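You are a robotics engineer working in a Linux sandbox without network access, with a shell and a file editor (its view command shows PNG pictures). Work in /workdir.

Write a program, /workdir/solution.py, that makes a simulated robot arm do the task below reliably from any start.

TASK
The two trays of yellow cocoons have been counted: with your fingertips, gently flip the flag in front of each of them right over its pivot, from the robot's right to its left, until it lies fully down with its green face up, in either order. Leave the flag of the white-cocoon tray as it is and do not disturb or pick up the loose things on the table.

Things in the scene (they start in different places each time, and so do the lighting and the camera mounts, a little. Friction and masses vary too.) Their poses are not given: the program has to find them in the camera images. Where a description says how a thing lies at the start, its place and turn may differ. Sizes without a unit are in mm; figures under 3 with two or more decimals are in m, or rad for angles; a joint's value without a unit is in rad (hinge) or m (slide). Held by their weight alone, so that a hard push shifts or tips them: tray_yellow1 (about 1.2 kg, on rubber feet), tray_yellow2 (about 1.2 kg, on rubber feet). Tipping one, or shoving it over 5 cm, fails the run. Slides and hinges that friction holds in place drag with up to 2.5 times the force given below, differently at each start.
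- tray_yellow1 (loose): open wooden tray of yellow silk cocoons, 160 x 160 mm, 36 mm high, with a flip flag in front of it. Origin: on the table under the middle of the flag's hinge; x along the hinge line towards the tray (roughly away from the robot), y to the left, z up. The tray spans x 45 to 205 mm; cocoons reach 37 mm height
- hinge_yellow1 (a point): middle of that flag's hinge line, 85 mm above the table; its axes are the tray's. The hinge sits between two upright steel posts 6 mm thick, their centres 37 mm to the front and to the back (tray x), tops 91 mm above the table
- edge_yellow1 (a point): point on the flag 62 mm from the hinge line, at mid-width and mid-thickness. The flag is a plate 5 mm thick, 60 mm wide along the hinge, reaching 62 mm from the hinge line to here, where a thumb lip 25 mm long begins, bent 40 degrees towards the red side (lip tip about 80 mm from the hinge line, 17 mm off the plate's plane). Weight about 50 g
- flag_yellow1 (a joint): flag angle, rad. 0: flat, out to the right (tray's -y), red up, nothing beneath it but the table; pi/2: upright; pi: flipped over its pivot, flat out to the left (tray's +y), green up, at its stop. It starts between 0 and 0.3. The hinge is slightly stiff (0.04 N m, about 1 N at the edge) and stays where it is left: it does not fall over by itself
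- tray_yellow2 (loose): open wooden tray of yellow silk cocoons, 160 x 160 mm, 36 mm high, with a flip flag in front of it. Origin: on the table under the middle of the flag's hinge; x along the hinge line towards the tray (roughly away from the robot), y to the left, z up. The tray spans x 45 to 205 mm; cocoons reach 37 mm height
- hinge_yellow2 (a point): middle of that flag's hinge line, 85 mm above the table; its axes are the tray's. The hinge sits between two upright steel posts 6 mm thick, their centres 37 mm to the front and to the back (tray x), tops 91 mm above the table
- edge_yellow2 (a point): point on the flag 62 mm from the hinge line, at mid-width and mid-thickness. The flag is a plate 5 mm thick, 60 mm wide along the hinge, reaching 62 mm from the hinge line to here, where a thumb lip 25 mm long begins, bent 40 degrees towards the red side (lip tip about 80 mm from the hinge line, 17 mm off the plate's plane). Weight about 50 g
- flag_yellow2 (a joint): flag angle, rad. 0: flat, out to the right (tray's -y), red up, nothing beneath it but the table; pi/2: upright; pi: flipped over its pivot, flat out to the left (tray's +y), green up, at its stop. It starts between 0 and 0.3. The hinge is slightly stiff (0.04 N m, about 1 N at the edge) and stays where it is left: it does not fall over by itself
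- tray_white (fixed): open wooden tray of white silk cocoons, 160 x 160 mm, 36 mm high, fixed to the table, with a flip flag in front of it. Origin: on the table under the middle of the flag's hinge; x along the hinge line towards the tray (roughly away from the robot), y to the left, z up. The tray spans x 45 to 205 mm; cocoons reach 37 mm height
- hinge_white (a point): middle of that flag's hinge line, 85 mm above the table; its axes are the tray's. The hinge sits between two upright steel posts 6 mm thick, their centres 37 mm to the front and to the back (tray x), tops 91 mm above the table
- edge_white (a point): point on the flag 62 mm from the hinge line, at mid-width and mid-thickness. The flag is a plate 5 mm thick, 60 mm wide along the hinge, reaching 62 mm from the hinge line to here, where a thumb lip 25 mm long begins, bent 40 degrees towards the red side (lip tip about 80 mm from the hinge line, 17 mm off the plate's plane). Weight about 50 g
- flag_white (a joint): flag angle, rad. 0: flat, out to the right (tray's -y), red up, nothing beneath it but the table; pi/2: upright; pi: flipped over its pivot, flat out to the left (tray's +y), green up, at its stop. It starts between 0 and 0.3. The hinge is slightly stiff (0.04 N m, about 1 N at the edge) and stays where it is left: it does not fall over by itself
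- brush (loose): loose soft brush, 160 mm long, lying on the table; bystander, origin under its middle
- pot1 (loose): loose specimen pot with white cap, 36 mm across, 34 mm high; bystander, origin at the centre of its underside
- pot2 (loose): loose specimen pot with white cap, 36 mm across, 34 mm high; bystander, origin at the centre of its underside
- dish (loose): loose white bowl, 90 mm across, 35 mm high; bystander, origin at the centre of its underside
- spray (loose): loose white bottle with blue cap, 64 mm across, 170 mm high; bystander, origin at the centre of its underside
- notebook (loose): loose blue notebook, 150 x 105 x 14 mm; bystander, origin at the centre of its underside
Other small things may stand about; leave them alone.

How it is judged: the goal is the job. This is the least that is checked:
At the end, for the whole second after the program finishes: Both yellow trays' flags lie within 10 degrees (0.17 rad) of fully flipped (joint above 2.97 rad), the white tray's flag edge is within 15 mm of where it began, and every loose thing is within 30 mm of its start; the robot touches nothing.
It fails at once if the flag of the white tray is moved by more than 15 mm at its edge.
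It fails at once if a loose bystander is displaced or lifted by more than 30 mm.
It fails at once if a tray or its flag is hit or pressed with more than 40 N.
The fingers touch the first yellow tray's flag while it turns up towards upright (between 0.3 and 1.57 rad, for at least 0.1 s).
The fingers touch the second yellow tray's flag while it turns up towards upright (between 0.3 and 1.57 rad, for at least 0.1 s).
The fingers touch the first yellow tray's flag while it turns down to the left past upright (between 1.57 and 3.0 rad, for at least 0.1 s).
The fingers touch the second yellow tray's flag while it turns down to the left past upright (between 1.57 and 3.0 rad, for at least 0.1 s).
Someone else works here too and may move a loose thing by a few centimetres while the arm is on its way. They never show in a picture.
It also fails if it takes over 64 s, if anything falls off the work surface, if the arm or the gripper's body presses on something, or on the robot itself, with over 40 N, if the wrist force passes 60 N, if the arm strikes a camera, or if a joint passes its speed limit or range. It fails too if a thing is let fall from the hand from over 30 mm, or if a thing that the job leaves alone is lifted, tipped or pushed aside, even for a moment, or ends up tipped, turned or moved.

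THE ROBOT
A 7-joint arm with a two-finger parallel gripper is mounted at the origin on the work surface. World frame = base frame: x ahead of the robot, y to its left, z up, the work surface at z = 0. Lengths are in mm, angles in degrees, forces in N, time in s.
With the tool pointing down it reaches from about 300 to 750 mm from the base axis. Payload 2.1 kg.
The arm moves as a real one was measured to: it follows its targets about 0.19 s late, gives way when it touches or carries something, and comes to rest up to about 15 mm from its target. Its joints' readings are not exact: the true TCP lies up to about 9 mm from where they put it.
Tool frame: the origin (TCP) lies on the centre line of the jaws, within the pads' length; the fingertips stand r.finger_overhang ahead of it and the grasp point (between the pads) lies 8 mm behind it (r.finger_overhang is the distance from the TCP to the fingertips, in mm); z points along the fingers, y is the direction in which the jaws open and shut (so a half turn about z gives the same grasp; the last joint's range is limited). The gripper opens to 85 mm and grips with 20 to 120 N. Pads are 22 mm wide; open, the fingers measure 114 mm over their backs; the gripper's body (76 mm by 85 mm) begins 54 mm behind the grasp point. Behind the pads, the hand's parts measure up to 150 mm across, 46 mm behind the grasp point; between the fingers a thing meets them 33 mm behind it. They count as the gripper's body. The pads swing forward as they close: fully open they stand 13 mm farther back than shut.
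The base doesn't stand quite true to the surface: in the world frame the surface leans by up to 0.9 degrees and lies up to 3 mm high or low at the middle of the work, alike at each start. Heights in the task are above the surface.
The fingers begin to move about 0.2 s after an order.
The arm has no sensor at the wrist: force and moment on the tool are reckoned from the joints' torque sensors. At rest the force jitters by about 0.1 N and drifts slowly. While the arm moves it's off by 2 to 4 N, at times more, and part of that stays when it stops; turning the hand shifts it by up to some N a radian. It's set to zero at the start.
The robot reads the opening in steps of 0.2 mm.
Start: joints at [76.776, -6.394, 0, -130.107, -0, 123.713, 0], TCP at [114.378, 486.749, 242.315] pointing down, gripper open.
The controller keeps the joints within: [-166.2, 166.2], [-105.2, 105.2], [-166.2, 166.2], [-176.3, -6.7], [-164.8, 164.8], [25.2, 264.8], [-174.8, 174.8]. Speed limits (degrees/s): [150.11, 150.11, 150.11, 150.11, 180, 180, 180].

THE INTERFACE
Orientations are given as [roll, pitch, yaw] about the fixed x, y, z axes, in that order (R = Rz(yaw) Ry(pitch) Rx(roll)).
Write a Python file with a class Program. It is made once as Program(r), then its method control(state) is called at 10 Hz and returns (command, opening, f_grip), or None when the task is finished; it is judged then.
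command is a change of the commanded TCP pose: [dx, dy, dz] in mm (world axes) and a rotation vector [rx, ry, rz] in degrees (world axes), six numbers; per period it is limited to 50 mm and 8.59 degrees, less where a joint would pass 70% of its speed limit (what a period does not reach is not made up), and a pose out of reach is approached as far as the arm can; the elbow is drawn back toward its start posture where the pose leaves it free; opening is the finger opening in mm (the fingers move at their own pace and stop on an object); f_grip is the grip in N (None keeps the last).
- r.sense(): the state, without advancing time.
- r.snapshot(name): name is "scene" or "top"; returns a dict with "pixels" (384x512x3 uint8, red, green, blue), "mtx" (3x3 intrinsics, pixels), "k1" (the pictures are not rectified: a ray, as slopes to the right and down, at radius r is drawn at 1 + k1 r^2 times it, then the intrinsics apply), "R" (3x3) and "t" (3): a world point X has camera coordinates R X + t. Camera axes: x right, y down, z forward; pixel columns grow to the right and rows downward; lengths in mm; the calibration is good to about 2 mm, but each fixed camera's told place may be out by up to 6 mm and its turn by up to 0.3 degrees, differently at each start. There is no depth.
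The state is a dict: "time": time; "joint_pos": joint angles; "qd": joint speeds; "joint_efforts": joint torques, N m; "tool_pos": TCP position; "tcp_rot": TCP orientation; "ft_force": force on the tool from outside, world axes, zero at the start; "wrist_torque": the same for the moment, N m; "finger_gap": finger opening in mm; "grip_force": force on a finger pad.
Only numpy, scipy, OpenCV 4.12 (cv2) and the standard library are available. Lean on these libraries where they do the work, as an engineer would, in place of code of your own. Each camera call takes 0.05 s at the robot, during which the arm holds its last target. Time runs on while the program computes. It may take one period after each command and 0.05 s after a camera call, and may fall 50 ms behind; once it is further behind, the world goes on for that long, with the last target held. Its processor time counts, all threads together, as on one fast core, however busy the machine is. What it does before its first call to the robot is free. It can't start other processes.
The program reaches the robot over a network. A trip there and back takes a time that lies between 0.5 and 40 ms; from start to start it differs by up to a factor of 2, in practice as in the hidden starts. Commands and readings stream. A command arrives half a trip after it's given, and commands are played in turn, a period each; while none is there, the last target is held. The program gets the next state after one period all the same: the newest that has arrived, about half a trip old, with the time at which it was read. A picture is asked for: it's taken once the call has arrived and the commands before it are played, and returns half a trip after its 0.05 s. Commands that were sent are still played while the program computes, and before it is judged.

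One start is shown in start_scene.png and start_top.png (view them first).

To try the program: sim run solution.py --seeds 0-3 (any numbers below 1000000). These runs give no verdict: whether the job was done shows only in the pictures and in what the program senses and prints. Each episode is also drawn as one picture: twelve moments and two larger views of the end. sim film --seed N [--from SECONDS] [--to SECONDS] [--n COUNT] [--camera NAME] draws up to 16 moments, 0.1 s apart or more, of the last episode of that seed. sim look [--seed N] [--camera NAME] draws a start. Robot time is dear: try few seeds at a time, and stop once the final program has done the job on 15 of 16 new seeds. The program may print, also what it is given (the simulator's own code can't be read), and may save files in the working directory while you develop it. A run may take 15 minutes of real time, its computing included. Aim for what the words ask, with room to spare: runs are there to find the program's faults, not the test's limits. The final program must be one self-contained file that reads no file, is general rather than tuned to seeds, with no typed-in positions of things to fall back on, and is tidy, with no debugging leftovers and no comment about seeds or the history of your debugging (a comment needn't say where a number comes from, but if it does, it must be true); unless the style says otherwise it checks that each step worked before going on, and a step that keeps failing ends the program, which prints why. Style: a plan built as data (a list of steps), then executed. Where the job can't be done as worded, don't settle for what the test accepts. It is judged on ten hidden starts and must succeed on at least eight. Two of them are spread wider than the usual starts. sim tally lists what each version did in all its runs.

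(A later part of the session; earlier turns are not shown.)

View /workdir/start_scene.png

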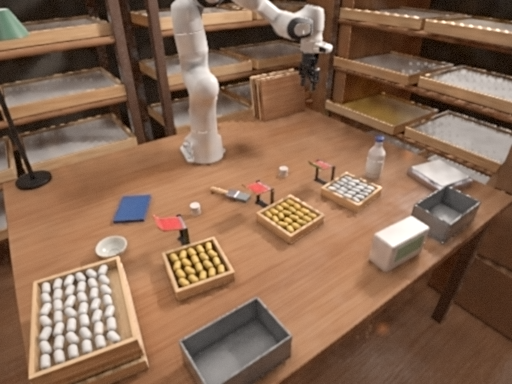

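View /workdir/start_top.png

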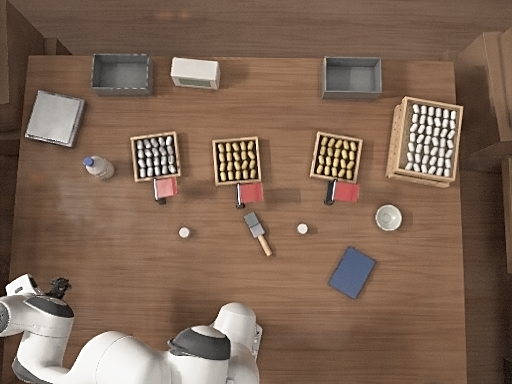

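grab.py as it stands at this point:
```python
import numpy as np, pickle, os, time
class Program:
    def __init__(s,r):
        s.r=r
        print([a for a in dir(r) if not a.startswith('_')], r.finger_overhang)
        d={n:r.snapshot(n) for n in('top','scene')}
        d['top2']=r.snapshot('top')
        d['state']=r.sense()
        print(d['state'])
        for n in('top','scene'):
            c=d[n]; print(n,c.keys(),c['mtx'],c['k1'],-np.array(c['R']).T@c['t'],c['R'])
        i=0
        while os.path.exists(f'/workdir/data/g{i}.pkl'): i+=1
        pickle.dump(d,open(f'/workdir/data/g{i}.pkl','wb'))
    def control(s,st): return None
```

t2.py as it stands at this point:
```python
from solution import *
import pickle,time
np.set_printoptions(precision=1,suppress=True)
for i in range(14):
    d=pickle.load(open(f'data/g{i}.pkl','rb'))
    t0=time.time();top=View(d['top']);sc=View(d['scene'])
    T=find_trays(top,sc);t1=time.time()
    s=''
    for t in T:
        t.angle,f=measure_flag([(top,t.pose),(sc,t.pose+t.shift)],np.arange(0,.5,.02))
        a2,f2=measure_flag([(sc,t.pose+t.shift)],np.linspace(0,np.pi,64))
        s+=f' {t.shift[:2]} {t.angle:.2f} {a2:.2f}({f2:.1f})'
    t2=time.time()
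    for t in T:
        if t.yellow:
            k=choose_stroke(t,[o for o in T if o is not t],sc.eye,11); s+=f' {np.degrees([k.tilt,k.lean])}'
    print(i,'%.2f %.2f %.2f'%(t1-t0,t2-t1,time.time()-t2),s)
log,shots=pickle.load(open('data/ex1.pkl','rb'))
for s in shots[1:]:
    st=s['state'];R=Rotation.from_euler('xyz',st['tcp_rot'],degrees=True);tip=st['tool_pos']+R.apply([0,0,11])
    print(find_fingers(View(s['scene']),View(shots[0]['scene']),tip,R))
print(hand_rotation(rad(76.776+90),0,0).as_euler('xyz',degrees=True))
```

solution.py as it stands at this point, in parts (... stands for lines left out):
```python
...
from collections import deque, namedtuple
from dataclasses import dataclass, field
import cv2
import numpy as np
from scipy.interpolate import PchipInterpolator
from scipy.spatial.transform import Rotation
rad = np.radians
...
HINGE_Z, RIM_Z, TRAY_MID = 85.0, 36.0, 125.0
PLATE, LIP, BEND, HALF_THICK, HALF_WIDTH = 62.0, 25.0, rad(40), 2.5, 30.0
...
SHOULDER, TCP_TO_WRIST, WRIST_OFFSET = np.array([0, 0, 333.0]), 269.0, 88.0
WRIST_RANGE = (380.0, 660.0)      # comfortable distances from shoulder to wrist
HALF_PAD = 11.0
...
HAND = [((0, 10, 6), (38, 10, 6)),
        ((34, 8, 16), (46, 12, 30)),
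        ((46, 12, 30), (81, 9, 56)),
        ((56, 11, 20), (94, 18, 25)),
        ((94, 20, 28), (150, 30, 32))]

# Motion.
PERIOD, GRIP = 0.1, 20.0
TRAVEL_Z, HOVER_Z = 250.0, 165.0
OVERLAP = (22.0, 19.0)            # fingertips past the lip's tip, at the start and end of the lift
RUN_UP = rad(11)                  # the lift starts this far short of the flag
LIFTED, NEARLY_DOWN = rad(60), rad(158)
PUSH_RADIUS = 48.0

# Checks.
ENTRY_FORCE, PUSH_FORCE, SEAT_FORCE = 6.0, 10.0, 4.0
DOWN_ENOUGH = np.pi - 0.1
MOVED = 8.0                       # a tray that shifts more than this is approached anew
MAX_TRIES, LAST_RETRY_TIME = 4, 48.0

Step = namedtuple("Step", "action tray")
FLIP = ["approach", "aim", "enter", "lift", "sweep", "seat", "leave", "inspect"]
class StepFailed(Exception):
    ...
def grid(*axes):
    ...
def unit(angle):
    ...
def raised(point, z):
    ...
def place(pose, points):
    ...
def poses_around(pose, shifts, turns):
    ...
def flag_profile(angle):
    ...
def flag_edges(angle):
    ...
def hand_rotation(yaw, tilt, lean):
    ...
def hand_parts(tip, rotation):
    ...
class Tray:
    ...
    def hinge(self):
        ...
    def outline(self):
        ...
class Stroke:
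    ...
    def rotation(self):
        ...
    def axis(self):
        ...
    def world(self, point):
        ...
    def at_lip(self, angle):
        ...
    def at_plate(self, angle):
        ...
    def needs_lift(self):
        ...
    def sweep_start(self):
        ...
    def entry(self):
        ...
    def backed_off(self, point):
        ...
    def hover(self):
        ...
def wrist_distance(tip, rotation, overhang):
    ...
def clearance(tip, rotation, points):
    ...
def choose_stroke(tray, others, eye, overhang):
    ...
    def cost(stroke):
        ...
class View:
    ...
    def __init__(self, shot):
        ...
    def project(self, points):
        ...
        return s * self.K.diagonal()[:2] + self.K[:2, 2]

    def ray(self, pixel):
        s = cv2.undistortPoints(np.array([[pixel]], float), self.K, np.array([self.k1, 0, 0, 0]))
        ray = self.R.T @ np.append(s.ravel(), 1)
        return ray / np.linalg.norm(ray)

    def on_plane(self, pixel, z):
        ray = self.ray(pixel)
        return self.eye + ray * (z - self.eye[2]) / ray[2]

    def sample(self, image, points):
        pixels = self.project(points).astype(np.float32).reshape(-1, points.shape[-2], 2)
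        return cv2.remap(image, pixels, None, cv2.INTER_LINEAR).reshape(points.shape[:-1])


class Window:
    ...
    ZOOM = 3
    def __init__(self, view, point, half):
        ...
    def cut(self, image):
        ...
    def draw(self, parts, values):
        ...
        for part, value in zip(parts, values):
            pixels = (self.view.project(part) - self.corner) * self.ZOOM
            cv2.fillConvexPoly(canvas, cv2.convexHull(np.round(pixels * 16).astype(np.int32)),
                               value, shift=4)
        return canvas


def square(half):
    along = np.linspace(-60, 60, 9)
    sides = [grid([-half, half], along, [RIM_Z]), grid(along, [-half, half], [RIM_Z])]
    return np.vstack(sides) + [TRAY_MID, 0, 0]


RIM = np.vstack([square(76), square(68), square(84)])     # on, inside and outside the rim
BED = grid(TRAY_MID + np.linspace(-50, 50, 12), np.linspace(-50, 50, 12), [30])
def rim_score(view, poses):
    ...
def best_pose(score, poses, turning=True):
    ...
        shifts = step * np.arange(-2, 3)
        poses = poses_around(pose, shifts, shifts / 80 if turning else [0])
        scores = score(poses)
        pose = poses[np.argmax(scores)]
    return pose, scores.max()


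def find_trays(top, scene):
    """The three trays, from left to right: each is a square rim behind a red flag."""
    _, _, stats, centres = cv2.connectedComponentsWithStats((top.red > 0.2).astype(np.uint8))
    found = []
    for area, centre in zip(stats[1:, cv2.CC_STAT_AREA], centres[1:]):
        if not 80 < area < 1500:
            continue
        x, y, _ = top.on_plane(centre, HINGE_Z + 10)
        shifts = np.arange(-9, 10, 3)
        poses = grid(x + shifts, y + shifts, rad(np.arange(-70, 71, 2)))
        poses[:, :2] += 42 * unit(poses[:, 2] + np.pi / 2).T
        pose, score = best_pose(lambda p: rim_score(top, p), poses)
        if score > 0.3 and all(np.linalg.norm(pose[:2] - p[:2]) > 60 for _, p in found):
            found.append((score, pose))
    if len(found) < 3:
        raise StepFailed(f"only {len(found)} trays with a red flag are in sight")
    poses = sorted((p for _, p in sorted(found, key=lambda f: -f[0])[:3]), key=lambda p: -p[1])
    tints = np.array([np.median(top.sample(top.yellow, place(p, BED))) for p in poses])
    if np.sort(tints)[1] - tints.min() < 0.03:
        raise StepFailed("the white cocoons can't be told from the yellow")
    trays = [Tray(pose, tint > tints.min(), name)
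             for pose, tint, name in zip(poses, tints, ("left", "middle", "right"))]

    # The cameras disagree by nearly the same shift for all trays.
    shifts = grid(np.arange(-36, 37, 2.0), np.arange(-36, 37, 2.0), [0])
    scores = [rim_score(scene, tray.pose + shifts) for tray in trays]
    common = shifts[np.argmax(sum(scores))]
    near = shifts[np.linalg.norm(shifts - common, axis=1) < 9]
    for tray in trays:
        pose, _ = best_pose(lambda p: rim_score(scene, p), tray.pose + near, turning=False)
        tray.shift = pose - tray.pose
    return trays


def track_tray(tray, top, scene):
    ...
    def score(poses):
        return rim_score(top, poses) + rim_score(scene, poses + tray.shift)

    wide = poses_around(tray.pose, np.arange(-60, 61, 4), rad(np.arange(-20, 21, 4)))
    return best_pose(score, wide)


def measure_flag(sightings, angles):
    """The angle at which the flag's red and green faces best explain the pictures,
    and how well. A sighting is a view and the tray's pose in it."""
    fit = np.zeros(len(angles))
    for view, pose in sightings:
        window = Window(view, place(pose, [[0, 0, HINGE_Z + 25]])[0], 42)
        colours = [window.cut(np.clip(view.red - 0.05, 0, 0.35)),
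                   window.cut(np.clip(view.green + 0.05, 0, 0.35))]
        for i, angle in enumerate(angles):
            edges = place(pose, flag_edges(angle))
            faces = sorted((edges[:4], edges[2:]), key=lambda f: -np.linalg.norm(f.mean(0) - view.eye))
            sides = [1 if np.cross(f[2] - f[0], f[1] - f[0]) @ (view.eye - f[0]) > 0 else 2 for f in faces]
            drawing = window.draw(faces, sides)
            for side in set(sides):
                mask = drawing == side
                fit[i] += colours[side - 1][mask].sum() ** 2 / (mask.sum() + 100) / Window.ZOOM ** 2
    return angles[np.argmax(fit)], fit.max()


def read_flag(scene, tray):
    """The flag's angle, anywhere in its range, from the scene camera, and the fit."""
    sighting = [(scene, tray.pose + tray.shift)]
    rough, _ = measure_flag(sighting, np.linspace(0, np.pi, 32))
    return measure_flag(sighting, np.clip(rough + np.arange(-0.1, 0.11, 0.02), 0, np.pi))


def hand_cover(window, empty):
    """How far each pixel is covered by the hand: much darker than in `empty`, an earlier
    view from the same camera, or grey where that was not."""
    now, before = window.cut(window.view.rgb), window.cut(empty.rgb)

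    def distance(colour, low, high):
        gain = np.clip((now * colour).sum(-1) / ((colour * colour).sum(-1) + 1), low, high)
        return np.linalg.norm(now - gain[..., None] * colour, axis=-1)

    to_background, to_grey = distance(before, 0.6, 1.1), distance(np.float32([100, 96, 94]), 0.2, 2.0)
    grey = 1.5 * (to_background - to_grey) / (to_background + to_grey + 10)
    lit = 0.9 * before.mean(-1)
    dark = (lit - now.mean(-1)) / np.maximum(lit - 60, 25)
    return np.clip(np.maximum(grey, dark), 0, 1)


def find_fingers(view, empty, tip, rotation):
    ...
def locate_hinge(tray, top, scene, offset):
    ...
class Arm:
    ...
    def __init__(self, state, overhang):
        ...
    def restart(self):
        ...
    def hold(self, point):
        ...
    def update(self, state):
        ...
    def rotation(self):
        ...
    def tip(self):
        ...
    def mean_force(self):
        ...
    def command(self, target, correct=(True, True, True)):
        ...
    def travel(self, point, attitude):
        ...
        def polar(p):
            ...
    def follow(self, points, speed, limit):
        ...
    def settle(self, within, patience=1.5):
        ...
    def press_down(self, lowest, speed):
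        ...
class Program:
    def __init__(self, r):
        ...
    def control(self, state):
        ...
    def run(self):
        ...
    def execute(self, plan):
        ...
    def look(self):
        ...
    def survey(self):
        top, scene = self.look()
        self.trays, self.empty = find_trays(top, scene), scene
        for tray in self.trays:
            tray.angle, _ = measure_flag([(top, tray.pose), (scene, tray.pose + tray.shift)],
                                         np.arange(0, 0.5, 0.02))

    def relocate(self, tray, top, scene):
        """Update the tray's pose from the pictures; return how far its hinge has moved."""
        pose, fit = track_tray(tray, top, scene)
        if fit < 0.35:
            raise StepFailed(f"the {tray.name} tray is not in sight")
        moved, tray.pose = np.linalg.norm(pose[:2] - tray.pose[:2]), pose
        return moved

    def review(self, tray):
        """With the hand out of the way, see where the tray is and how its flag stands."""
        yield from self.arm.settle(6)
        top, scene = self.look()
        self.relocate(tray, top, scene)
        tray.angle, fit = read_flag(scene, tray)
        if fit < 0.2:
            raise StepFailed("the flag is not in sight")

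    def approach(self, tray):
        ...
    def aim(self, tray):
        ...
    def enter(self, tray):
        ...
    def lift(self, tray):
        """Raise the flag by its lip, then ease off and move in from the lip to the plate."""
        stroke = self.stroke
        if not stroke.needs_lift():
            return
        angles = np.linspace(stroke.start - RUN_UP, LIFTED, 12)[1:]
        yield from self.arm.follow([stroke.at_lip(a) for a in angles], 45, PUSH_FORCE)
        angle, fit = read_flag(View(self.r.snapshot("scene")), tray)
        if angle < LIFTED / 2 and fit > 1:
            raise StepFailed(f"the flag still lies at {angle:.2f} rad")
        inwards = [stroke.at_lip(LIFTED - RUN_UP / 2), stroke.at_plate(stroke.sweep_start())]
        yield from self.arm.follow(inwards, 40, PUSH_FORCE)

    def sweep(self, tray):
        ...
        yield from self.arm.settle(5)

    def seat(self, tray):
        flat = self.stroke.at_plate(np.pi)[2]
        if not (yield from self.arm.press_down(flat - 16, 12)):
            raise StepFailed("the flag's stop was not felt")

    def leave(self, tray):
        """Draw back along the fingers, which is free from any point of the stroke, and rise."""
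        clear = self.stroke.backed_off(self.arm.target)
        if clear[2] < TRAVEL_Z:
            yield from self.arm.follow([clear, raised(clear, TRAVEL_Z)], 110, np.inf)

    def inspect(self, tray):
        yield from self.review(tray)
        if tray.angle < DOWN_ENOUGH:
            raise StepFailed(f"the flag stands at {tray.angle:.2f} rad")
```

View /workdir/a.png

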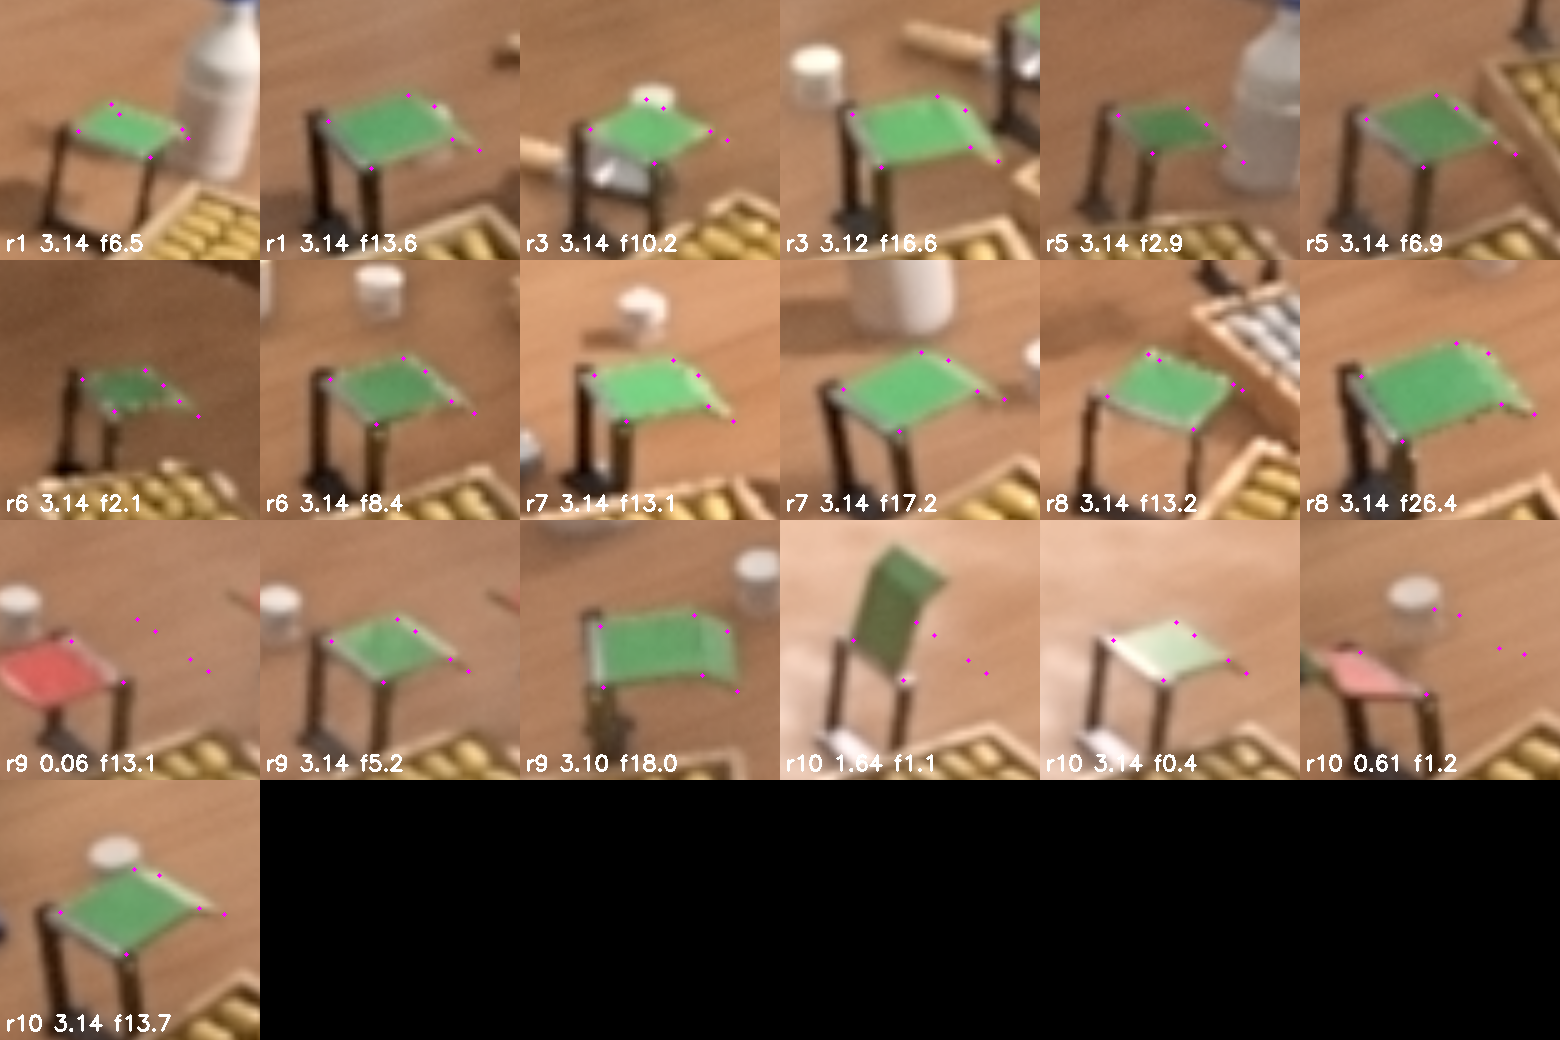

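```bash
cd /workdir; mkdir -p looks; for s in $(seq 100 159); do f=$(sim look --seed $s --camera top | awk '{print $2}'); mv $f looks/top_$s.png; done; cat > t6.py <<'E'
from solution import *
import pickle,glob
np.set_printoptions(precision=2,suppress=True,linewidth=170)
c=dict(pickle.load(open('data/g0.pkl','rb'))['top'])
for f in sorted(glob.glob('looks/top*')):
    c['pixels']=cv2.imread(f)[...,::-1];v=View(c)
    n,lab,st,ce=cv2.connectedComponentsWithStats((v.red>.2).astype(np.uint8))
    print(f[-7:-4],c['pixels'].shape[:2],[(int(st[i,4]),round(float(np.median(v.red[lab==i])),2)) for i in range(1,n) if st[i,4]>30])
for f in sorted(glob.glob('data/r*.pkl')):
    L=pickle.load(open(f,'rb'));S=L['shots'];T=[Tray(**t) for t in L['trays'] if t['yellow']]
    top,sc=View(S[-2][1]),View(S[-1][1]);t=T[0];A=np.arange(2,3.5,.02)
    print(f,'%.2f %.1f | '%measure_flag([(top,t.pose)],A),'%.2f %.1f | '%measure_flag([(sc,t.pose+t.shift)],A),'%.2f %.1f'%measure_flag([(top,t.pose),(sc,t.pose+t.shift)],A))
E
python3 t6.py
```

```text
100 (384, 512) [(392, 0.38), (371, 0.38), (344, 0.38)]
101 (384, 512) [(378, 0.37), (458, 0.38), (411, 0.37)]
102 (384, 512) [(388, 0.36), (379, 0.36), (311, 0.32)]
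103 (384, 512) [(418, 0.41), (392, 0.4), (350, 0.36)]
104 (384, 512) [(397, 0.37), (443, 0.4), (464, 0.41)]
105 (384, 512) [(450, 0.42), (433, 0.4), (460, 0.42)]
106 (384, 512) [(392, 0.39), (301, 0.25), (475, 0.41)]
107 (384, 512) [(324, 0.41), (410, 0.39), (387, 0.39)]
108 (384, 512) [(422, 0.44), (414, 0.34), (485, 0.43)]
109 (384, 512) [(412, 0.41), (115, 0.27), (380, 0.26)]
110 (384, 512) [(429, 0.43), (453, 0.4), (467, 0.41)]
111 (384, 512) [(412, 0.41), (334, 0.38), (432, 0.42)]
112 (384, 512) [(410, 0.37), (406, 0.38), (465, 0.42)]
113 (384, 512) [(402, 0.4), (314, 0.32), (449, 0.38)]
114 (384, 512) [(397, 0.39), (67, 0.26), (404, 0.39)]
115 (384, 512) [(346, 0.34), (442, 0.41), (436, 0.39)]
116 (384, 512) [(414, 0.38), (461, 0.35), (424, 0.31)]
117 (384, 512) [(315, 0.38), (371, 0.39), (399, 0.4)]
118 (384, 512) [(377, 0.41), (426, 0.42), (449, 0.42)]
119 (384, 512) [(407, 0.4), (486, 0.41), (444, 0.44)]
120 (384, 512) [(427, 0.42), (301, 0.26), (425, 0.39)]
121 (384, 512) [(373, 0.38), (386, 0.39), (437, 0.38)]
122 (384, 512) [(402, 0.38), (315, 0.31), (396, 0.39)]
123 (384, 512) [(417, 0.44), (430, 0.45), (448, 0.44)]
124 (384, 512) [(353, 0.3), (416, 0.41), (306, 0.25)]
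125 (384, 512) [(378, 0.33), (435, 0.35), (396, 0.32)]
126 (384, 512) [(462, 0.43), (451, 0.42), (393, 0.36)]
127 (384, 512) [(445, 0.4), (392, 0.42), (492, 0.42)]
128 (384, 512) [(405, 0.43), (407, 0.42), (440, 0.43)]
129 (384, 512) [(372, 0.41), (413, 0.4), (304, 0.3)]
130 (384, 512) [(345, 0.38), (364, 0.39), (407, 0.4)]
131 (384, 512) [(440, 0.42), (378, 0.33), (444, 0.39)]
132 (384, 512) [(375, 0.34), (441, 0.4), (432, 0.34)]
133 (384, 512) [(358, 0.36), (431, 0.41), (406, 0.39)]
134 (384, 512) [(224, 0.24), (411, 0.38), (428, 0.41)]
135 (384, 512) [(410, 0.41), (407, 0.36), (431, 0.42)]
136 (384, 512) [(420, 0.42), (460, 0.43), (367, 0.27)]
137 (384, 512) [(219, 0.24), (373, 0.34), (400, 0.39)]
138 (384, 512) [(364, 0.38), (381, 0.39), (428, 0.35)]
139 (384, 512) [(362, 0.39), (402, 0.41), (323, 0.32)]
140 (384, 512) [(429, 0.43), (318, 0.23), (506, 0.42)]
141 (384, 512) [(296, 0.33), (335, 0.36), (425, 0.41)]
142 (384, 512) [(415, 0.39), (421, 0.39), (385, 0.37)]
143 (384, 512) [(367, 0.41), (375, 0.39), (454, 0.41)]
144 (384, 512) [(398, 0.34), (406, 0.35), (80, 0.29)]
145 (384, 512) [(366, 0.32), (441, 0.41), (415, 0.38)]
146 (384, 512) [(373, 0.37), (401, 0.38), (432, 0.39)]
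147 (384, 512) [(322, 0.27), (409, 0.35), (434, 0.39)]
148 (384, 512) [(364, 0.34), (438, 0.41), (429, 0.41)]
149 (384, 512) [(325, 0.26), (410, 0.39), (413, 0.4)]
150 (384, 512) [(398, 0.4), (459, 0.41), (411, 0.35)]
151 (384, 512) [(336, 0.36), (327, 0.35), (379, 0.34)]
152 (384, 512) [(406, 0.42), (373, 0.42), (485, 0.4)]
153 (384, 512) [(383, 0.39), (321, 0.33), (436, 0.37)]
154 (384, 512) [(365, 0.38), (435, 0.44), (445, 0.42)]
155 (384, 512) [(376, 0.29), (497, 0.4), (447, 0.38)]
156 (384, 512) [(102, 0.25), (313, 0.25), (481, 0.41)]
157 (384, 512) [(415, 0.44), (362, 0.42), (357, 0.43)]
158 (384, 512) [(72, 0.3), (381, 0.35), (401, 0.35)]
159 (384, 512) [(366, 0.41), (341, 0.4), (439, 0.41)]
data/r0.pkl 2.42 0.7 |  3.14 4.8 |  3.14 5.5
data/r1.pkl 3.14 27.5 |  3.14 6.6 |  3.14 34.1
data/r10.pkl 3.18 23.4 |  3.18 0.5 |  3.18 23.9
data/r2.pkl 3.12 19.1 |  3.12 3.6 |  3.12 22.7
data/r3.pkl 3.18 34.0 |  3.16 10.4 |  3.14 44.4
data/r4.pkl 3.18 17.2 |  3.14 1.9 |  3.18 19.1
data/r5.pkl 3.16 19.7 |  3.14 3.6 |  3.16 23.3
data/r6.pkl 3.20 17.4 |  3.14 2.1 |  3.18 19.5
data/r7.pkl 3.16 32.0 |  3.14 13.0 |  3.14 45.0
data/r8.pkl 3.14 29.3 |  3.14 13.3 |  3.14 42.6
data/r9.pkl 3.10 28.1 |  3.14 5.5 |  3.14 33.5
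```

```bash
cd /workdir; python3 - <<'E'
import cv2,numpy as np
T=[cv2.resize(cv2.imread(f'looks/top_{s}.png')[90:250,90:400],None,fx=2.5,fy=2.5,interpolation=cv2.INTER_CUBIC) for s in (109,114,144,156,158,137)]
cv2.imwrite('a.png',np.vstack([np.hstack(T[i:i+2]) for i in (0,2,4)]))
E
for s in 109 114 144 156 158; do sim run grab.py --seeds $s | grep ^seed; done; ls data
```

View /workdir/a.png

```text
seed 109: ran (1.47 s)
seed 114: ran (1.47 s)
seed 144: ran (1.47 s)
seed 156: ran (1.46 s)
seed 158: ran (1.46 s)
ex1.pkl
g0.pkl
g1.pkl
g10.pkl
g11.pkl
g12.pkl
g13.pkl
g14.pkl
g15.pkl
g16.pkl
g17.pkl
g18.pkl
g2.pkl
g3.pkl
g4.pkl
g5.pkl
g6.pkl
g7.pkl
g8.pkl
g9.pkl
r0.pkl
r1.pkl
r10.pkl
r2.pkl
r3.pkl
r4.pkl
r5.pkl
r6.pkl
r7.pkl
r8.pkl
r9.pkl
```

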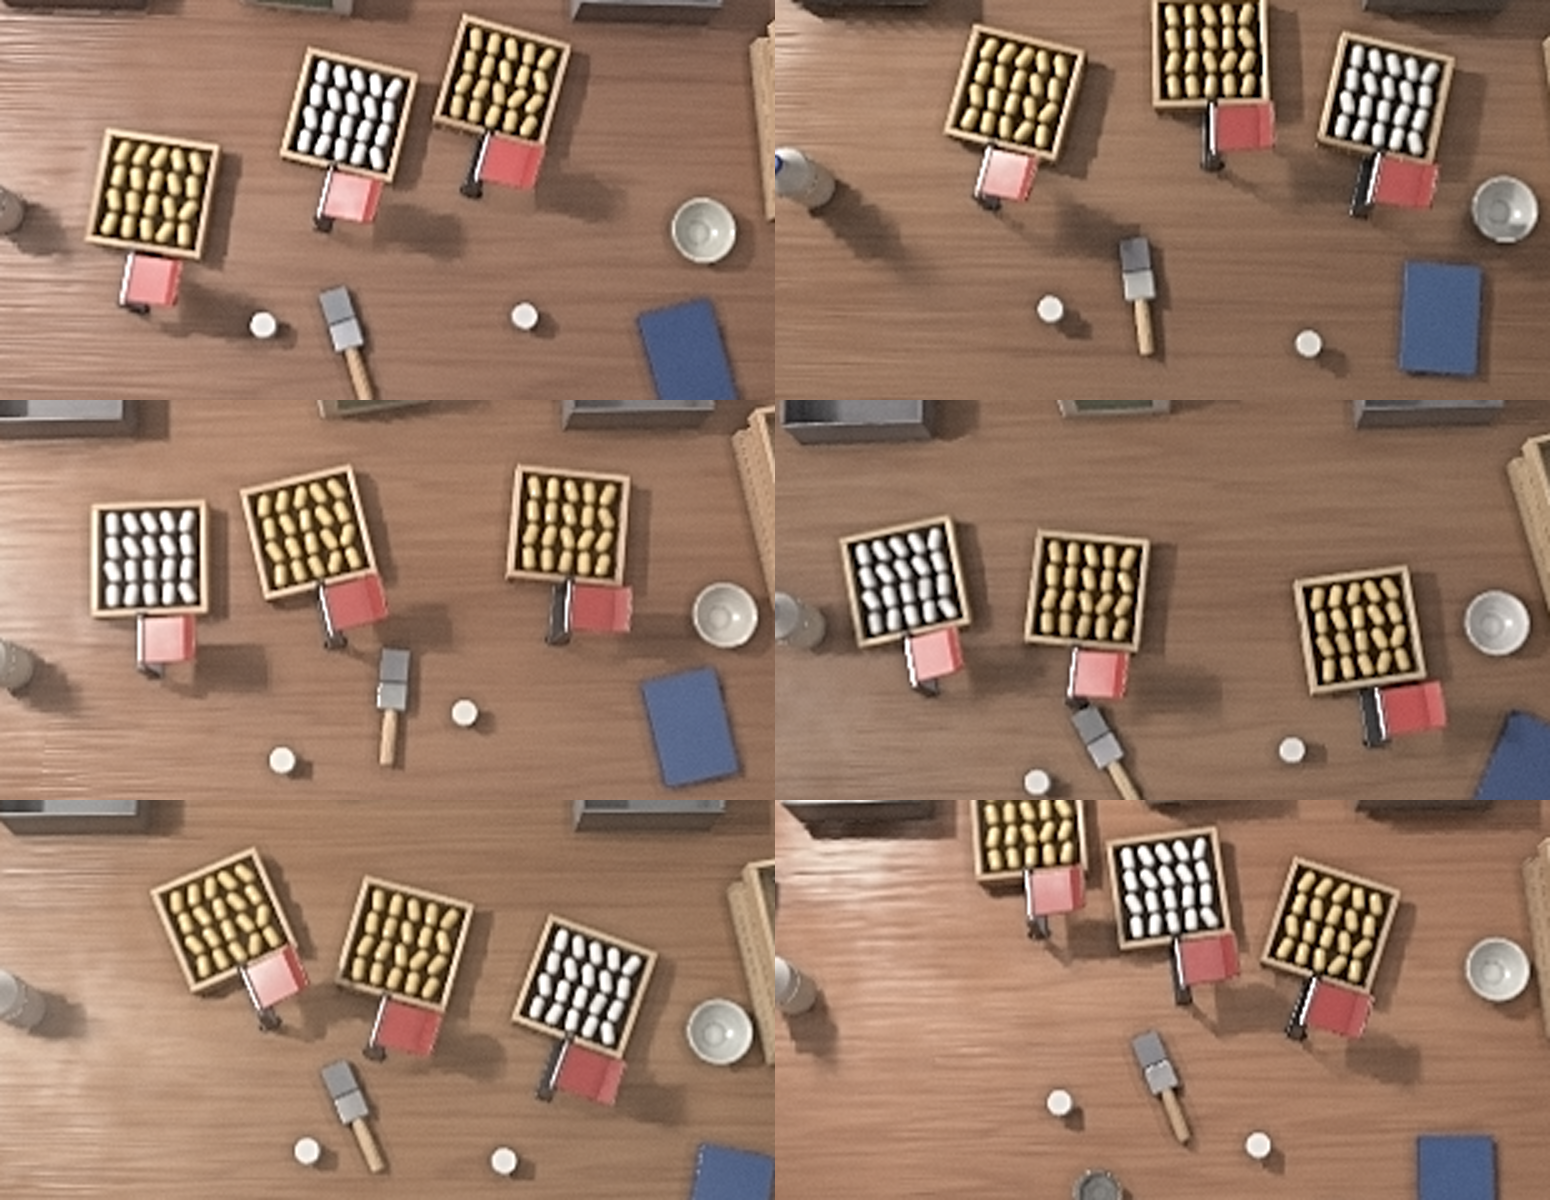

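```bash
cd /workdir; cp solution.py v1.py; python3 - <<'E'
s=open('solution.py').read()
def rep(a,b):
    global s
    assert s.count(a)==1,a
    s=s.replace(a,b)
def between(a,b,new):
    global s
    i=s.index(a);j=s.index(b,i);s=s[:i]+new+s[j:]
between('def find_trays','    poses = sorted((p for','''def rim_candidates(top, count):
    """Rough poses, up to a quarter turn, of the most tray-like squares within the arm's reach."""
    cell, half = 3.0, 38
    xs, ys = np.arange(150, 1000, cell), np.arange(-750, 750, cell)
    chart = top.sample(top.luma, grid(xs, ys, [RIM_Z]).reshape(len(xs), len(ys), 3))
    ridge = np.tanh(4 * (chart - cv2.GaussianBlur(chart, (0, 0), 2)) / (chart + 20))
    yaws, maps = rad(np.arange(-45, 45, 3)), []
    for yaw in yaws:
        kernel = np.zeros((2 * half + 1,) * 2, np.float32)
        i, j = np.round(place([0, 0, yaw], square(76, 40) - [TRAY_MID, 0, 0])[:, :2] / cell).astype(int).T
        kernel[half + i, half + j] = 1
        maps.append(cv2.filter2D(ridge, -1, kernel / kernel.sum()))
    best, turn = np.max(maps, 0), np.argmax(maps, 0)
    for _ in range(count):
        j, i = cv2.minMaxLoc(best)[3]
        cv2.circle(best, (j, i), int(130 / cell), -1, -1)
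        yield np.append([xs[i], ys[j]] - TRAY_MID * unit(yaws[turn[i, j]]), yaws[turn[i, j]])


def find_trays(top, scene):
    """The three trays, from left to right: each is a square rim with a red flag at one side."""
    def redness(poses):
        return np.clip(top.sample(top.red, place(poses, FLAG)), 0, 0.15).mean(-1)

    found = []
    for rough in rim_candidates(top, 6):
        sides = poses_around(rough, [0], rad([-90, 0, 90]))
        poses = poses_around(sides[np.argmax(redness(sides))], np.arange(-6, 7, 2), rad(np.arange(-4, 5)))
        pose, score = best_pose(lambda p: rim_score(top, p), poses)
        if score > 0.3 and redness(pose) > 0.03:
            found.append((score, pose))
    if len(found) < 3:
        raise StepFailed(f"only {len(found)} trays with a red flag are in sight")
''')
rep('''def square(half):
    along = np.linspace(-60, 60, 9)''','''def square(half, count=9):
    along = np.linspace(-60, 60, count)''')
rep('''[30])

''','''[30])
FLAG = grid(np.linspace(-24, 24, 7), np.linspace(-74, -10, 9), [HINGE_Z + 8])

''')
between('''    def on_plane''','''    def sample''','')
rep('np.clip(view.red - 0.05, 0, 0.35)','np.clip(view.red - 0.04, 0, 0.25)')
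rep('np.clip(view.green + 0.05, 0, 0.35)','np.clip(view.green + 0.05, 0, 0.25)')
between('def measure_flag','    fit = np.zeros','''def measure_flag(tray, top, scene, angles):
    """The angle at which the flag's red and green faces best explain both pictures, and how well."""
''')
rep('for view, pose in sightings:','for view, pose in ((top, tray.pose), (scene, tray.pose + tray.shift)):')
between('def read_flag','def hand_cover','''def read_flag(tray, top, scene):
    """The flag's angle, anywhere in its range, and the fit."""
    rough, _ = measure_flag(tray, top, scene, np.linspace(0, np.pi, 32))
    return measure_flag(tray, top, scene, np.clip(rough + np.arange(-0.1, 0.11, 0.02), 0, np.pi))


''')
between('            tray.angle, _ = measure_flag','\n    def relocate','''            tray.angle, _ = measure_flag(tray, top, scene, np.arange(0, 0.38, 0.02))
''')
rep('''read_flag(scene, tray)
        if fit < 0.2:''','''read_flag(tray, top, scene)
        if fit < 0.5:''')
rep('read_flag(View(self.r.snapshot("scene")), tray)','read_flag(tray, *self.look())')
between('    def leave(self','    def inspect','''    def leave(self, tray):
        """Draw back along the fingers, which is free from any point of the stroke, then rise
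        and stand aside, so that both cameras see the flag."""
        clear = self.stroke.backed_off(self.arm.target)
        way = [clear, raised(clear, HOVER_Z + 30)] if clear[2] < HOVER_Z + 20 else []
        aside = self.stroke.world([ASIDE, TRAVEL_Z - HINGE_Z])
        yield from self.arm.follow(way + [aside], 120, np.inf)

''')
rep('PUSH_RADIUS = 48.0\n','PUSH_RADIUS = 48.0\nASIDE = 100.0                     # how far right of the hinge the hand waits while a flag is inspected\n')
open('solution.py','w').write(s)
E
cat > t2.py <<'E'
from solution import *
import v1,pickle,time,glob
np.set_printoptions(precision=1,suppress=True,linewidth=200)
for i in range(19):
    d=pickle.load(open(f'data/g{i}.pkl','rb'))
    t0=time.time();top=View(d['top']);sc=View(d['scene'])
    T=find_trays(top,sc);t1=time.time();s=''
    for t in T:
        a,f=measure_flag(t,top,sc,np.arange(0,.5,.02));b,g=v1.measure_flag([(sc,t.pose+t.shift)],np.arange(0,.5,.02))
        s+=f' {"WY"[int(t.yellow)]}{t.pose*[1,1,57.3]} {t.shift[:2]} {a:.2f}({f:.0f}) {b:.2f}'
    print(i,'%.2f'%(t1-t0),s)
c=dict(pickle.load(open('data/g0.pkl','rb'))['top']);tiles=[]
for f in sorted(glob.glob('looks/top*')):
    im=cv2.imread(f);c['pixels']=im[...,::-1].copy();v=View(c)
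    R=[best_pose(lambda p:rim_score(v,p),poses_around(r,np.arange(-6,7,2),rad(np.arange(-4,5))))[1] for r in rim_candidates(v,6)]
    T=find_trays(v,v)
    red=[np.clip(v.sample(v.red,place(t.pose,FLAG)),0,.15).mean() for t in T];yel=[np.median(v.sample(v.yellow,place(t.pose,BED))) for t in T]
    print(f[-7:-4],'third %.2f fourth %.2f red %.2f'%(sorted(R)[-3],sorted(R)[-4],min(red)),np.sort(yel)*100,[t.pose.round().tolist()[:2]+[round(t.pose[2]*57.3)] for t in T],min(round(np.linalg.norm(T[i].pose[:2]-T[i+1].pose[:2])) for i in(0,1)))
E
python3 t2.py
```

```text
0 0.32  W[558.4 274.    3.8] [-14.    9.5] 0.08(26) 0.08 Y[529.2  74.3  -3.4] [-14.    6.7] 0.22(27) 0.24 Y[ 470.9 -339.   -20.4] [-13.    0.6] 0.04(46) 0.04
1 0.30  W[509.3 310.4 -12. ] [  9.5 -13.8] 0.14(25) 0.14 Y[421.2   3.8  30.6] [ 12.  -13.3] 0.26(24) 0.26 Y[ 413.4 -252.9    5.4] [ 12.6 -14. ] 0.12(38) 0.14
2 0.28  Y[391.6 352.2 -17.8] [-7.1  1.5] 0.26(16) 0.26 Y[538.1  -0.6  -7.3] [-9.8  2.8] 0.18(29) 0.20 W[ 504.4 -244.9    1.6] [-8.2  1.7] 0.22(34) 0.24
3 0.28  Y[530.5 336.7  16.4] [ 0. -1.] 0.04(25) 0.06 W[519.5  -8.7  19.2] [ 0.6 -2. ] 0.24(26) 0.26 Y[ 441.4 -231.4   -0.6] [ 1.8 -3.8] 0.12(38) 0.14
4 0.28  Y[548.2 357.4 -23.3] [-4.4  9.1] 0.30(18) 0.26 Y[647.5  85.3  -6.6] [-2.4  8.2] 0.32(23) 0.32 W[ 564.4 -270.8    8.8] [-1.1  2.6] 0.14(39) 0.16
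5 0.29  W[476.1 258.3   1.4] [ 3.4 -1.1] 0.10(25) 0.08 Y[478.5 -15.   11.4] [1.6 1.4] 0.28(24) 0.28 Y[ 509.4 -179.5  -13.6] [0.5 3.4] 0.20(35) 0.20
6 0.26  Y[538.5 193.4  -7.7] [1.6 4. ] 0.24(20) 0.22 W[571.  -44.    7.6] [1.1 3.8] 0.08(31) 0.08 Y[ 485.5 -326.    15. ] [2.  2.9] 0.28(35) 0.28
7 0.27  Y[504.6 181.4   9.4] [12.  -5.1] 0.08(26) 0.08 W[601.2  -2.4 -22.1] [ 9.1 -1.1] 0.14(32) 0.16 Y[ 430.9 -342.1    8.2] [11.4 -0.9] 0.26(35) 0.28
8 0.30  W[624.5 178.3 -39. ] [-13.4   3.7] 0.10(30) 0.10 Y[496.8 -32.5 -14.6] [-11.8   2.9] 0.24(27) 0.24 Y[ 425.5 -340.8   11.6] [-8.2 -0.6] 0.30(33) 0.34
9 0.29  W[563.4 410.1  -1.4] [0.2 7.6] 0.20(19) 0.18 Y[403.8 125.2   9.4] [-0.6  6.9] 0.16(26) 0.16 Y[ 561.2 -320.7  -17. ] [-4.9  4. ] 0.16(47) 0.18
10 0.28  W[624.1 286.3 -22.4] [1.4 7.6] 0.26(19) 0.26 Y[481.6  46.9  -6.8] [2.6 5.4] 0.24(25) 0.22 Y[ 592.3 -165.7   -5.2] [2.9 4.9] 0.22(35) 0.24
11 0.26  W[448.4 281.3  -5.9] [ 5.8 -5.4] 0.14(22) 0.12 Y[617.6  37.6  22.4] [ 3.6 -3.6] 0.12(29) 0.12 Y[ 570.  -332.    -2.4] [ 2.6 -4.9] 0.20(43) 0.22
12 0.26  W[531.  289.8   9.4] [  9.6 -12.9] 0.14(24) 0.14 Y[555.3  20.1 -10.4] [ 6.9 -8.2] 0.14(31) 0.18 Y[ 586.4 -249.7   -9.6] [ 5.1 -6.6] 0.10(43) 0.10
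13 0.27  W[579.8 277.8  12.8] [-5.8 -5.1] 0.10(21) 0.12 Y[487.1  59.8  -2. ] [-5.1 -3.8] 0.24(23) 0.26 Y[ 554.1 -178.6    1. ] [-7.4 -2.6] 0.14(36) 0.16
14 0.26  Y[417.3 291.2  -7.3] [ 5.8 17.4] 0.20(19) 0.20 W[537.2  32.1 -11.6] [ 4.6 17.8] 0.30(16) 0.30 Y[ 591.5 -175.7  -14.4] [ 2.9 17.4] 0.24(38) 0.24
15 0.29  Y[558.2 208.3 -12.8] [-3.4 21.8] 0.30(7) 0.32 Y[619.5 -94.4   2.4] [-3.1 18.6] 0.14(34) 0.16 W[ 556.  -308.9  -12. ] [-2.4 14.2] 0.28(41) 0.30
16 0.28  W[497.9 286.    1.1] [18.2  8. ] 0.16(8) 0.16 Y[534.3  41.2  12.3] [17.1  7.4] 0.08(29) 0.08 Y[ 536.1 -282.7   -6.6] [14.9  5.8] 0.08(41) 0.10
17 0.26  W[484.2 321.7  11. ] [-4.   2.5] 0.22(9) 0.24 Y[461.1 101.8  -6.8] [-3.8  2.3] 0.26(19) 0.26 Y[ 394.7 -305.9    6.3] [-3.6 -0.6] 0.10(39) 0.12
18 0.27  Y[563.1 147.8  23.6] [-4.6  2.5] 0.22(6) 0.22 Y[520.7 -23.9 -15.5] [-4.2  2. ] 0.02(33) 0.02 W[ 462.6 -263.3  -21. ] [-2.9  0.9] 0.02(40) 0.02
100 third 0.55 fourth 0.35 red 0.15 [-0.  11.2 13.1] [[558.0, 233.0, -1], [586.0, 22.0, 4], [578.0, -252.0, -32]] 213
101 third 0.61 fourth 0.41 red 0.15 [-0.4  9.6 10. ] [[600.0, 199.0, 11], [478.0, -1.0, -5], [513.0, -407.0, 10]] 234
102 third 0.58 fourth 0.34 red 0.12 [-0.2  9.4  9.6] [[440.0, 288.0, -5], [503.0, -53.0, 5], [534.0, -318.0, 5]] 266
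103 third 0.64 fourth 0.39 red 0.14 [ 0.4 10.2 11.5] [[584.0, 378.0, -9], [621.0, 8.0, 18], [647.0, -246.0, 35]] 256
104 third 0.63 fourth 0.24 red 0.15 [-0.7  9.3 11. ] [[566.0, 312.0, 13], [510.0, 2.0, -11], [511.0, -291.0, -16]] 293
105 third 0.67 fourth 0.24 red 0.15 [ 0.5  9.4 10.1] [[527.0, 235.0, -26], [468.0, -99.0, 8], [575.0, -307.0, 13]] 234
106 third 0.62 fourth 0.45 red 0.15 [ 0.1 10.8 12.7] [[562.0, 204.0, 16], [601.0, -42.0, -16], [430.0, -323.0, 16]] 249
107 third 0.62 fourth 0.35 red 0.13 [ 0.2 10.  10.8] [[587.0, 241.0, -6], [524.0, -61.0, -8], [555.0, -281.0, -9]] 223
108 third 0.68 fourth 0.30 red 0.15 [-0.3  9.   9.7] [[544.0, 253.0, -23], [578.0, -69.0, -8], [424.0, -263.0, -29]] 248
109 third 0.69 fourth 0.35 red 0.15 [-0.7  9.7 11.7] [[447.0, 308.0, -9], [559.0, 45.0, -13], [606.0, -163.0, -16]] 213
110 third 0.67 fourth 0.35 red 0.15 [-0.2  9.  10. ] [[502.0, 212.0, -15], [432.0, 24.0, -11], [624.0, -198.0, 6]] 201
111 third 0.64 fourth 0.37 red 0.13 [ 0.1 10.1 11.2] [[523.0, 312.0, 0], [572.0, -49.0, 3], [458.0, -366.0, -12]] 337
112 third 0.67 fourth 0.30 red 0.14 [-0.4  9.2  9.6] [[450.0, 382.0, -18], [455.0, 9.0, 6], [430.0, -271.0, 6]] 281
113 third 0.51 fourth 0.36 red 0.13 [ 0.1 11.  11.5] [[506.0, 217.0, 13], [538.0, -56.0, -25], [380.0, -325.0, -21]] 275
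114 third 0.60 fourth 0.36 red 0.11 [ 0.9  9.7 11.3] [[594.0, 202.0, -14], [649.0, -105.0, 1], [579.0, -320.0, -14]] 226
115 third 0.60 fourth 0.40 red 0.14 [ 0.9  9.3 10.5] [[578.0, 292.0, -16], [463.0, -46.0, 8], [492.0, -362.0, -26]] 317
116 third 0.59 fourth 0.39 red 0.15 [-0.9  9.   9.3] [[481.0, 291.0, -26], [640.0, -73.0, -17], [489.0, -382.0, 6]] 343
117 third 0.59 fourth 0.32 red 0.13 [ 0.1 10.3 11.1] [[623.0, 177.0, -20], [583.0, -113.0, -24], [499.0, -311.0, -24]] 215
118 third 0.56 fourth 0.41 red 0.15 [ 0.2  9.8 10.1] [[687.0, 175.0, -12], [626.0, -155.0, 20], [533.0, -306.0, -8]] 177
119 third 0.65 fourth 0.40 red 0.15 [ 0.8 11.6 12.2] [[599.0, 283.0, -22], [554.0, -146.0, -2], [561.0, -382.0, 19]] 236
120 third 0.68 fourth 0.36 red 0.15 [-0.3 11.1 12.1] [[547.0, 282.0, 10], [514.0, 89.0, -11], [587.0, -281.0, 13]] 196
121 third 0.56 fourth 0.38 red 0.14 [ 0.4 10.3 10.9] [[491.0, 280.0, 4], [470.0, 52.0, -24], [444.0, -352.0, 16]] 230
122 third 0.56 fourth 0.33 red 0.14 [ 0.1  9.3 10.2] [[584.0, 299.0, 13], [560.0, -29.0, 20], [615.0, -191.0, -6]] 171
123 third 0.67 fourth 0.42 red 0.15 [-0.5 11.2 11.6] [[612.0, 200.0, -23], [455.0, -0.0, -12], [570.0, -226.0, -24]] 253
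124 third 0.65 fourth 0.41 red 0.15 [ 0.4  9.8 10.7] [[475.0, 251.0, 0], [677.0, 22.0, 13], [568.0, -307.0, -20]] 305
125 third 0.63 fourth 0.37 red 0.15 [ 0.   9.9 11.1] [[544.0, 209.0, 32], [457.0, -23.0, 4], [499.0, -333.0, 0]] 247
126 third 0.59 fourth 0.39 red 0.15 [-0.8  9.5 11.4] [[438.0, 327.0, 31], [465.0, -62.0, 3], [558.0, -284.0, -4]] 241
127 third 0.70 fourth 0.43 red 0.14 [-0.7  8.9  9.9] [[406.0, 195.0, 28], [462.0, 10.0, 8], [419.0, -282.0, -1]] 193
128 third 0.59 fourth 0.32 red 0.15 [-0.1 10.3 11.9] [[568.0, 161.0, 26], [496.0, 0.0, -4], [674.0, -191.0, 0]] 176
129 third 0.62 fourth 0.36 red 0.13 [-0.2 10.3 10.5] [[455.0, 279.0, 27], [678.0, 5.0, 19], [591.0, -283.0, 24]] 300
130 third 0.54 fourth 0.20 red 0.15 [ 0.2 10.3 10.4] [[588.0, 248.0, -20], [554.0, 12.0, -13], [470.0, -309.0, 11]] 239
131 third 0.65 fourth 0.37 red 0.15 [-0.1  9.7 10.8] [[540.0, 158.0, -7], [501.0, -128.0, -1], [556.0, -309.0, -33]] 189
132 third 0.68 fourth 0.40 red 0.15 [-0.2  8.8 10.1] [[360.0, 224.0, 8], [580.0, 13.0, 17], [472.0, -206.0, -4]] 245
133 third 0.48 fourth 0.26 red 0.15 [-0.8  9.2  9.6] [[519.0, 278.0, 36], [465.0, -104.0, -3], [474.0, -284.0, -12]] 180
134 third 0.62 fourth 0.30 red 0.15 [ 0.6  9.8 11.4] [[594.0, 219.0, 19], [553.0, -46.0, -25], [500.0, -256.0, -19]] 216
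135 third 0.65 fourth 0.41 red 0.15 [-1.6  8.   8. ] [[616.0, 277.0, -32], [670.0, -54.0, -14], [557.0, -276.0, -6]] 249
136 third 0.59 fourth 0.36 red 0.15 [ 0.1 12.2 12.5] [[399.0, 206.0, 19], [612.0, 40.0, 20], [477.0, -276.0, -12]] 270
137 third 0.61 fourth 0.44 red 0.15 [ 0.1  9.9 11.9] [[692.0, 142.0, 5], [595.0, -62.0, 8], [544.0, -231.0, -19]] 177
138 third 0.51 fourth 0.30 red 0.15 [-0.9  9.5  9.7] [[555.0, 309.0, 0], [628.0, 76.0, -5], [521.0, -348.0, 17]] 244
139 third 0.58 fourth 0.34 red 0.12 [ 0.3 10.  10.7] [[429.0, 275.0, -5], [685.0, -98.0, -8], [569.0, -266.0, -18]] 204
140 third 0.65 fourth 0.40 red 0.15 [ 0.  10.9 13.2] [[498.0, 372.0, 12], [594.0, 18.0, -2], [369.0, -345.0, -2]] 367
141 third 0.60 fourth 0.34 red 0.12 [0.1 9.9 9.9] [[581.0, 333.0, 3], [553.0, 72.0, -24], [535.0, -297.0, -16]] 263
142 third 0.54 fourth 0.35 red 0.15 [ 0.   9.8 10.5] [[383.0, 278.0, 26], [645.0, 115.0, 35], [599.0, -210.0, -11]] 308
143 third 0.54 fourth 0.43 red 0.13 [-0.3  9.7  9.8] [[546.0, 244.0, 12], [693.0, -60.0, -21], [422.0, -228.0, -11]] 318
144 third 0.67 fourth 0.36 red 0.13 [-0.3  9.8 10.7] [[495.0, 291.0, 2], [534.0, 46.0, 13], [538.0, -276.0, -6]] 248
145 third 0.62 fourth 0.39 red 0.15 [ 0.1 10.6 12.5] [[438.0, 239.0, 32], [540.0, 26.0, 6], [467.0, -227.0, 1]] 236
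146 third 0.60 fourth 0.33 red 0.15 [ 1.  10.  10.1] [[585.0, 278.0, -23], [483.0, -92.0, 4], [446.0, -308.0, 3]] 219
147 third 0.68 fourth 0.34 red 0.14 [-0.4  9.8 11.7] [[513.0, 289.0, -8], [564.0, -5.0, -19], [484.0, -312.0, -9]] 298
148 third 0.65 fourth 0.35 red 0.14 [-0.1  9.8 10.6] [[570.0, 204.0, 27], [514.0, -52.0, -5], [551.0, -338.0, -10]] 261
149 third 0.68 fourth 0.37 red 0.15 [ 0.3 11.4 12.1] [[435.0, 271.0, 11], [587.0, 0.0, -10], [561.0, -285.0, -12]] 286
150 third 0.59 fourth 0.41 red 0.15 [-0.1 10.5 11.7] [[399.0, 317.0, 14], [591.0, -1.0, -4], [494.0, -368.0, 9]] 372
151 third 0.59 fourth 0.35 red 0.14 [ 0.6 10.8 11.1] [[520.0, 283.0, 4], [558.0, 50.0, -2], [479.0, -273.0, -8]] 236
152 third 0.64 fourth 0.29 red 0.14 [ 0.1  9.9 10.6] [[527.0, 213.0, -19], [542.0, -46.0, -4], [437.0, -332.0, 9]] 260
153 third 0.58 fourth 0.37 red 0.14 [-0.1 11.  11.1] [[527.0, 349.0, 7], [426.0, 106.0, 12], [585.0, -271.0, -18]] 264
154 third 0.60 fourth 0.38 red 0.14 [ 0.2 11.9 13.1] [[554.0, 223.0, 24], [508.0, -104.0, -7], [470.0, -364.0, -3]] 263
155 third 0.71 fourth 0.39 red 0.15 [-0.4  9.   9.4] [[508.0, 297.0, 19], [433.0, 88.0, 14], [427.0, -319.0, 18]] 222
156 third 0.65 fourth 0.40 red 0.14 [-0.2  9.1  9.2] [[466.0, 295.0, 12], [449.0, 79.0, -6], [391.0, -323.0, 8]] 217
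157 third 0.64 fourth 0.37 red 0.14 [-0.2  9.7 10.9] [[490.0, 285.0, 5], [513.0, 102.0, 0], [606.0, -179.0, 13]] 184
158 third 0.61 fourth 0.44 red 0.12 [ 0.3 10.9 11. ] [[560.0, 142.0, 23], [518.0, -27.0, -16], [459.0, -263.0, -21]] 174
159 third 0.54 fourth 0.32 red 0.13 [-0.5  9.6 10.1] [[528.0, 266.0, 10], [620.0, 92.0, 8], [391.0, -293.0, -26]] 196
```

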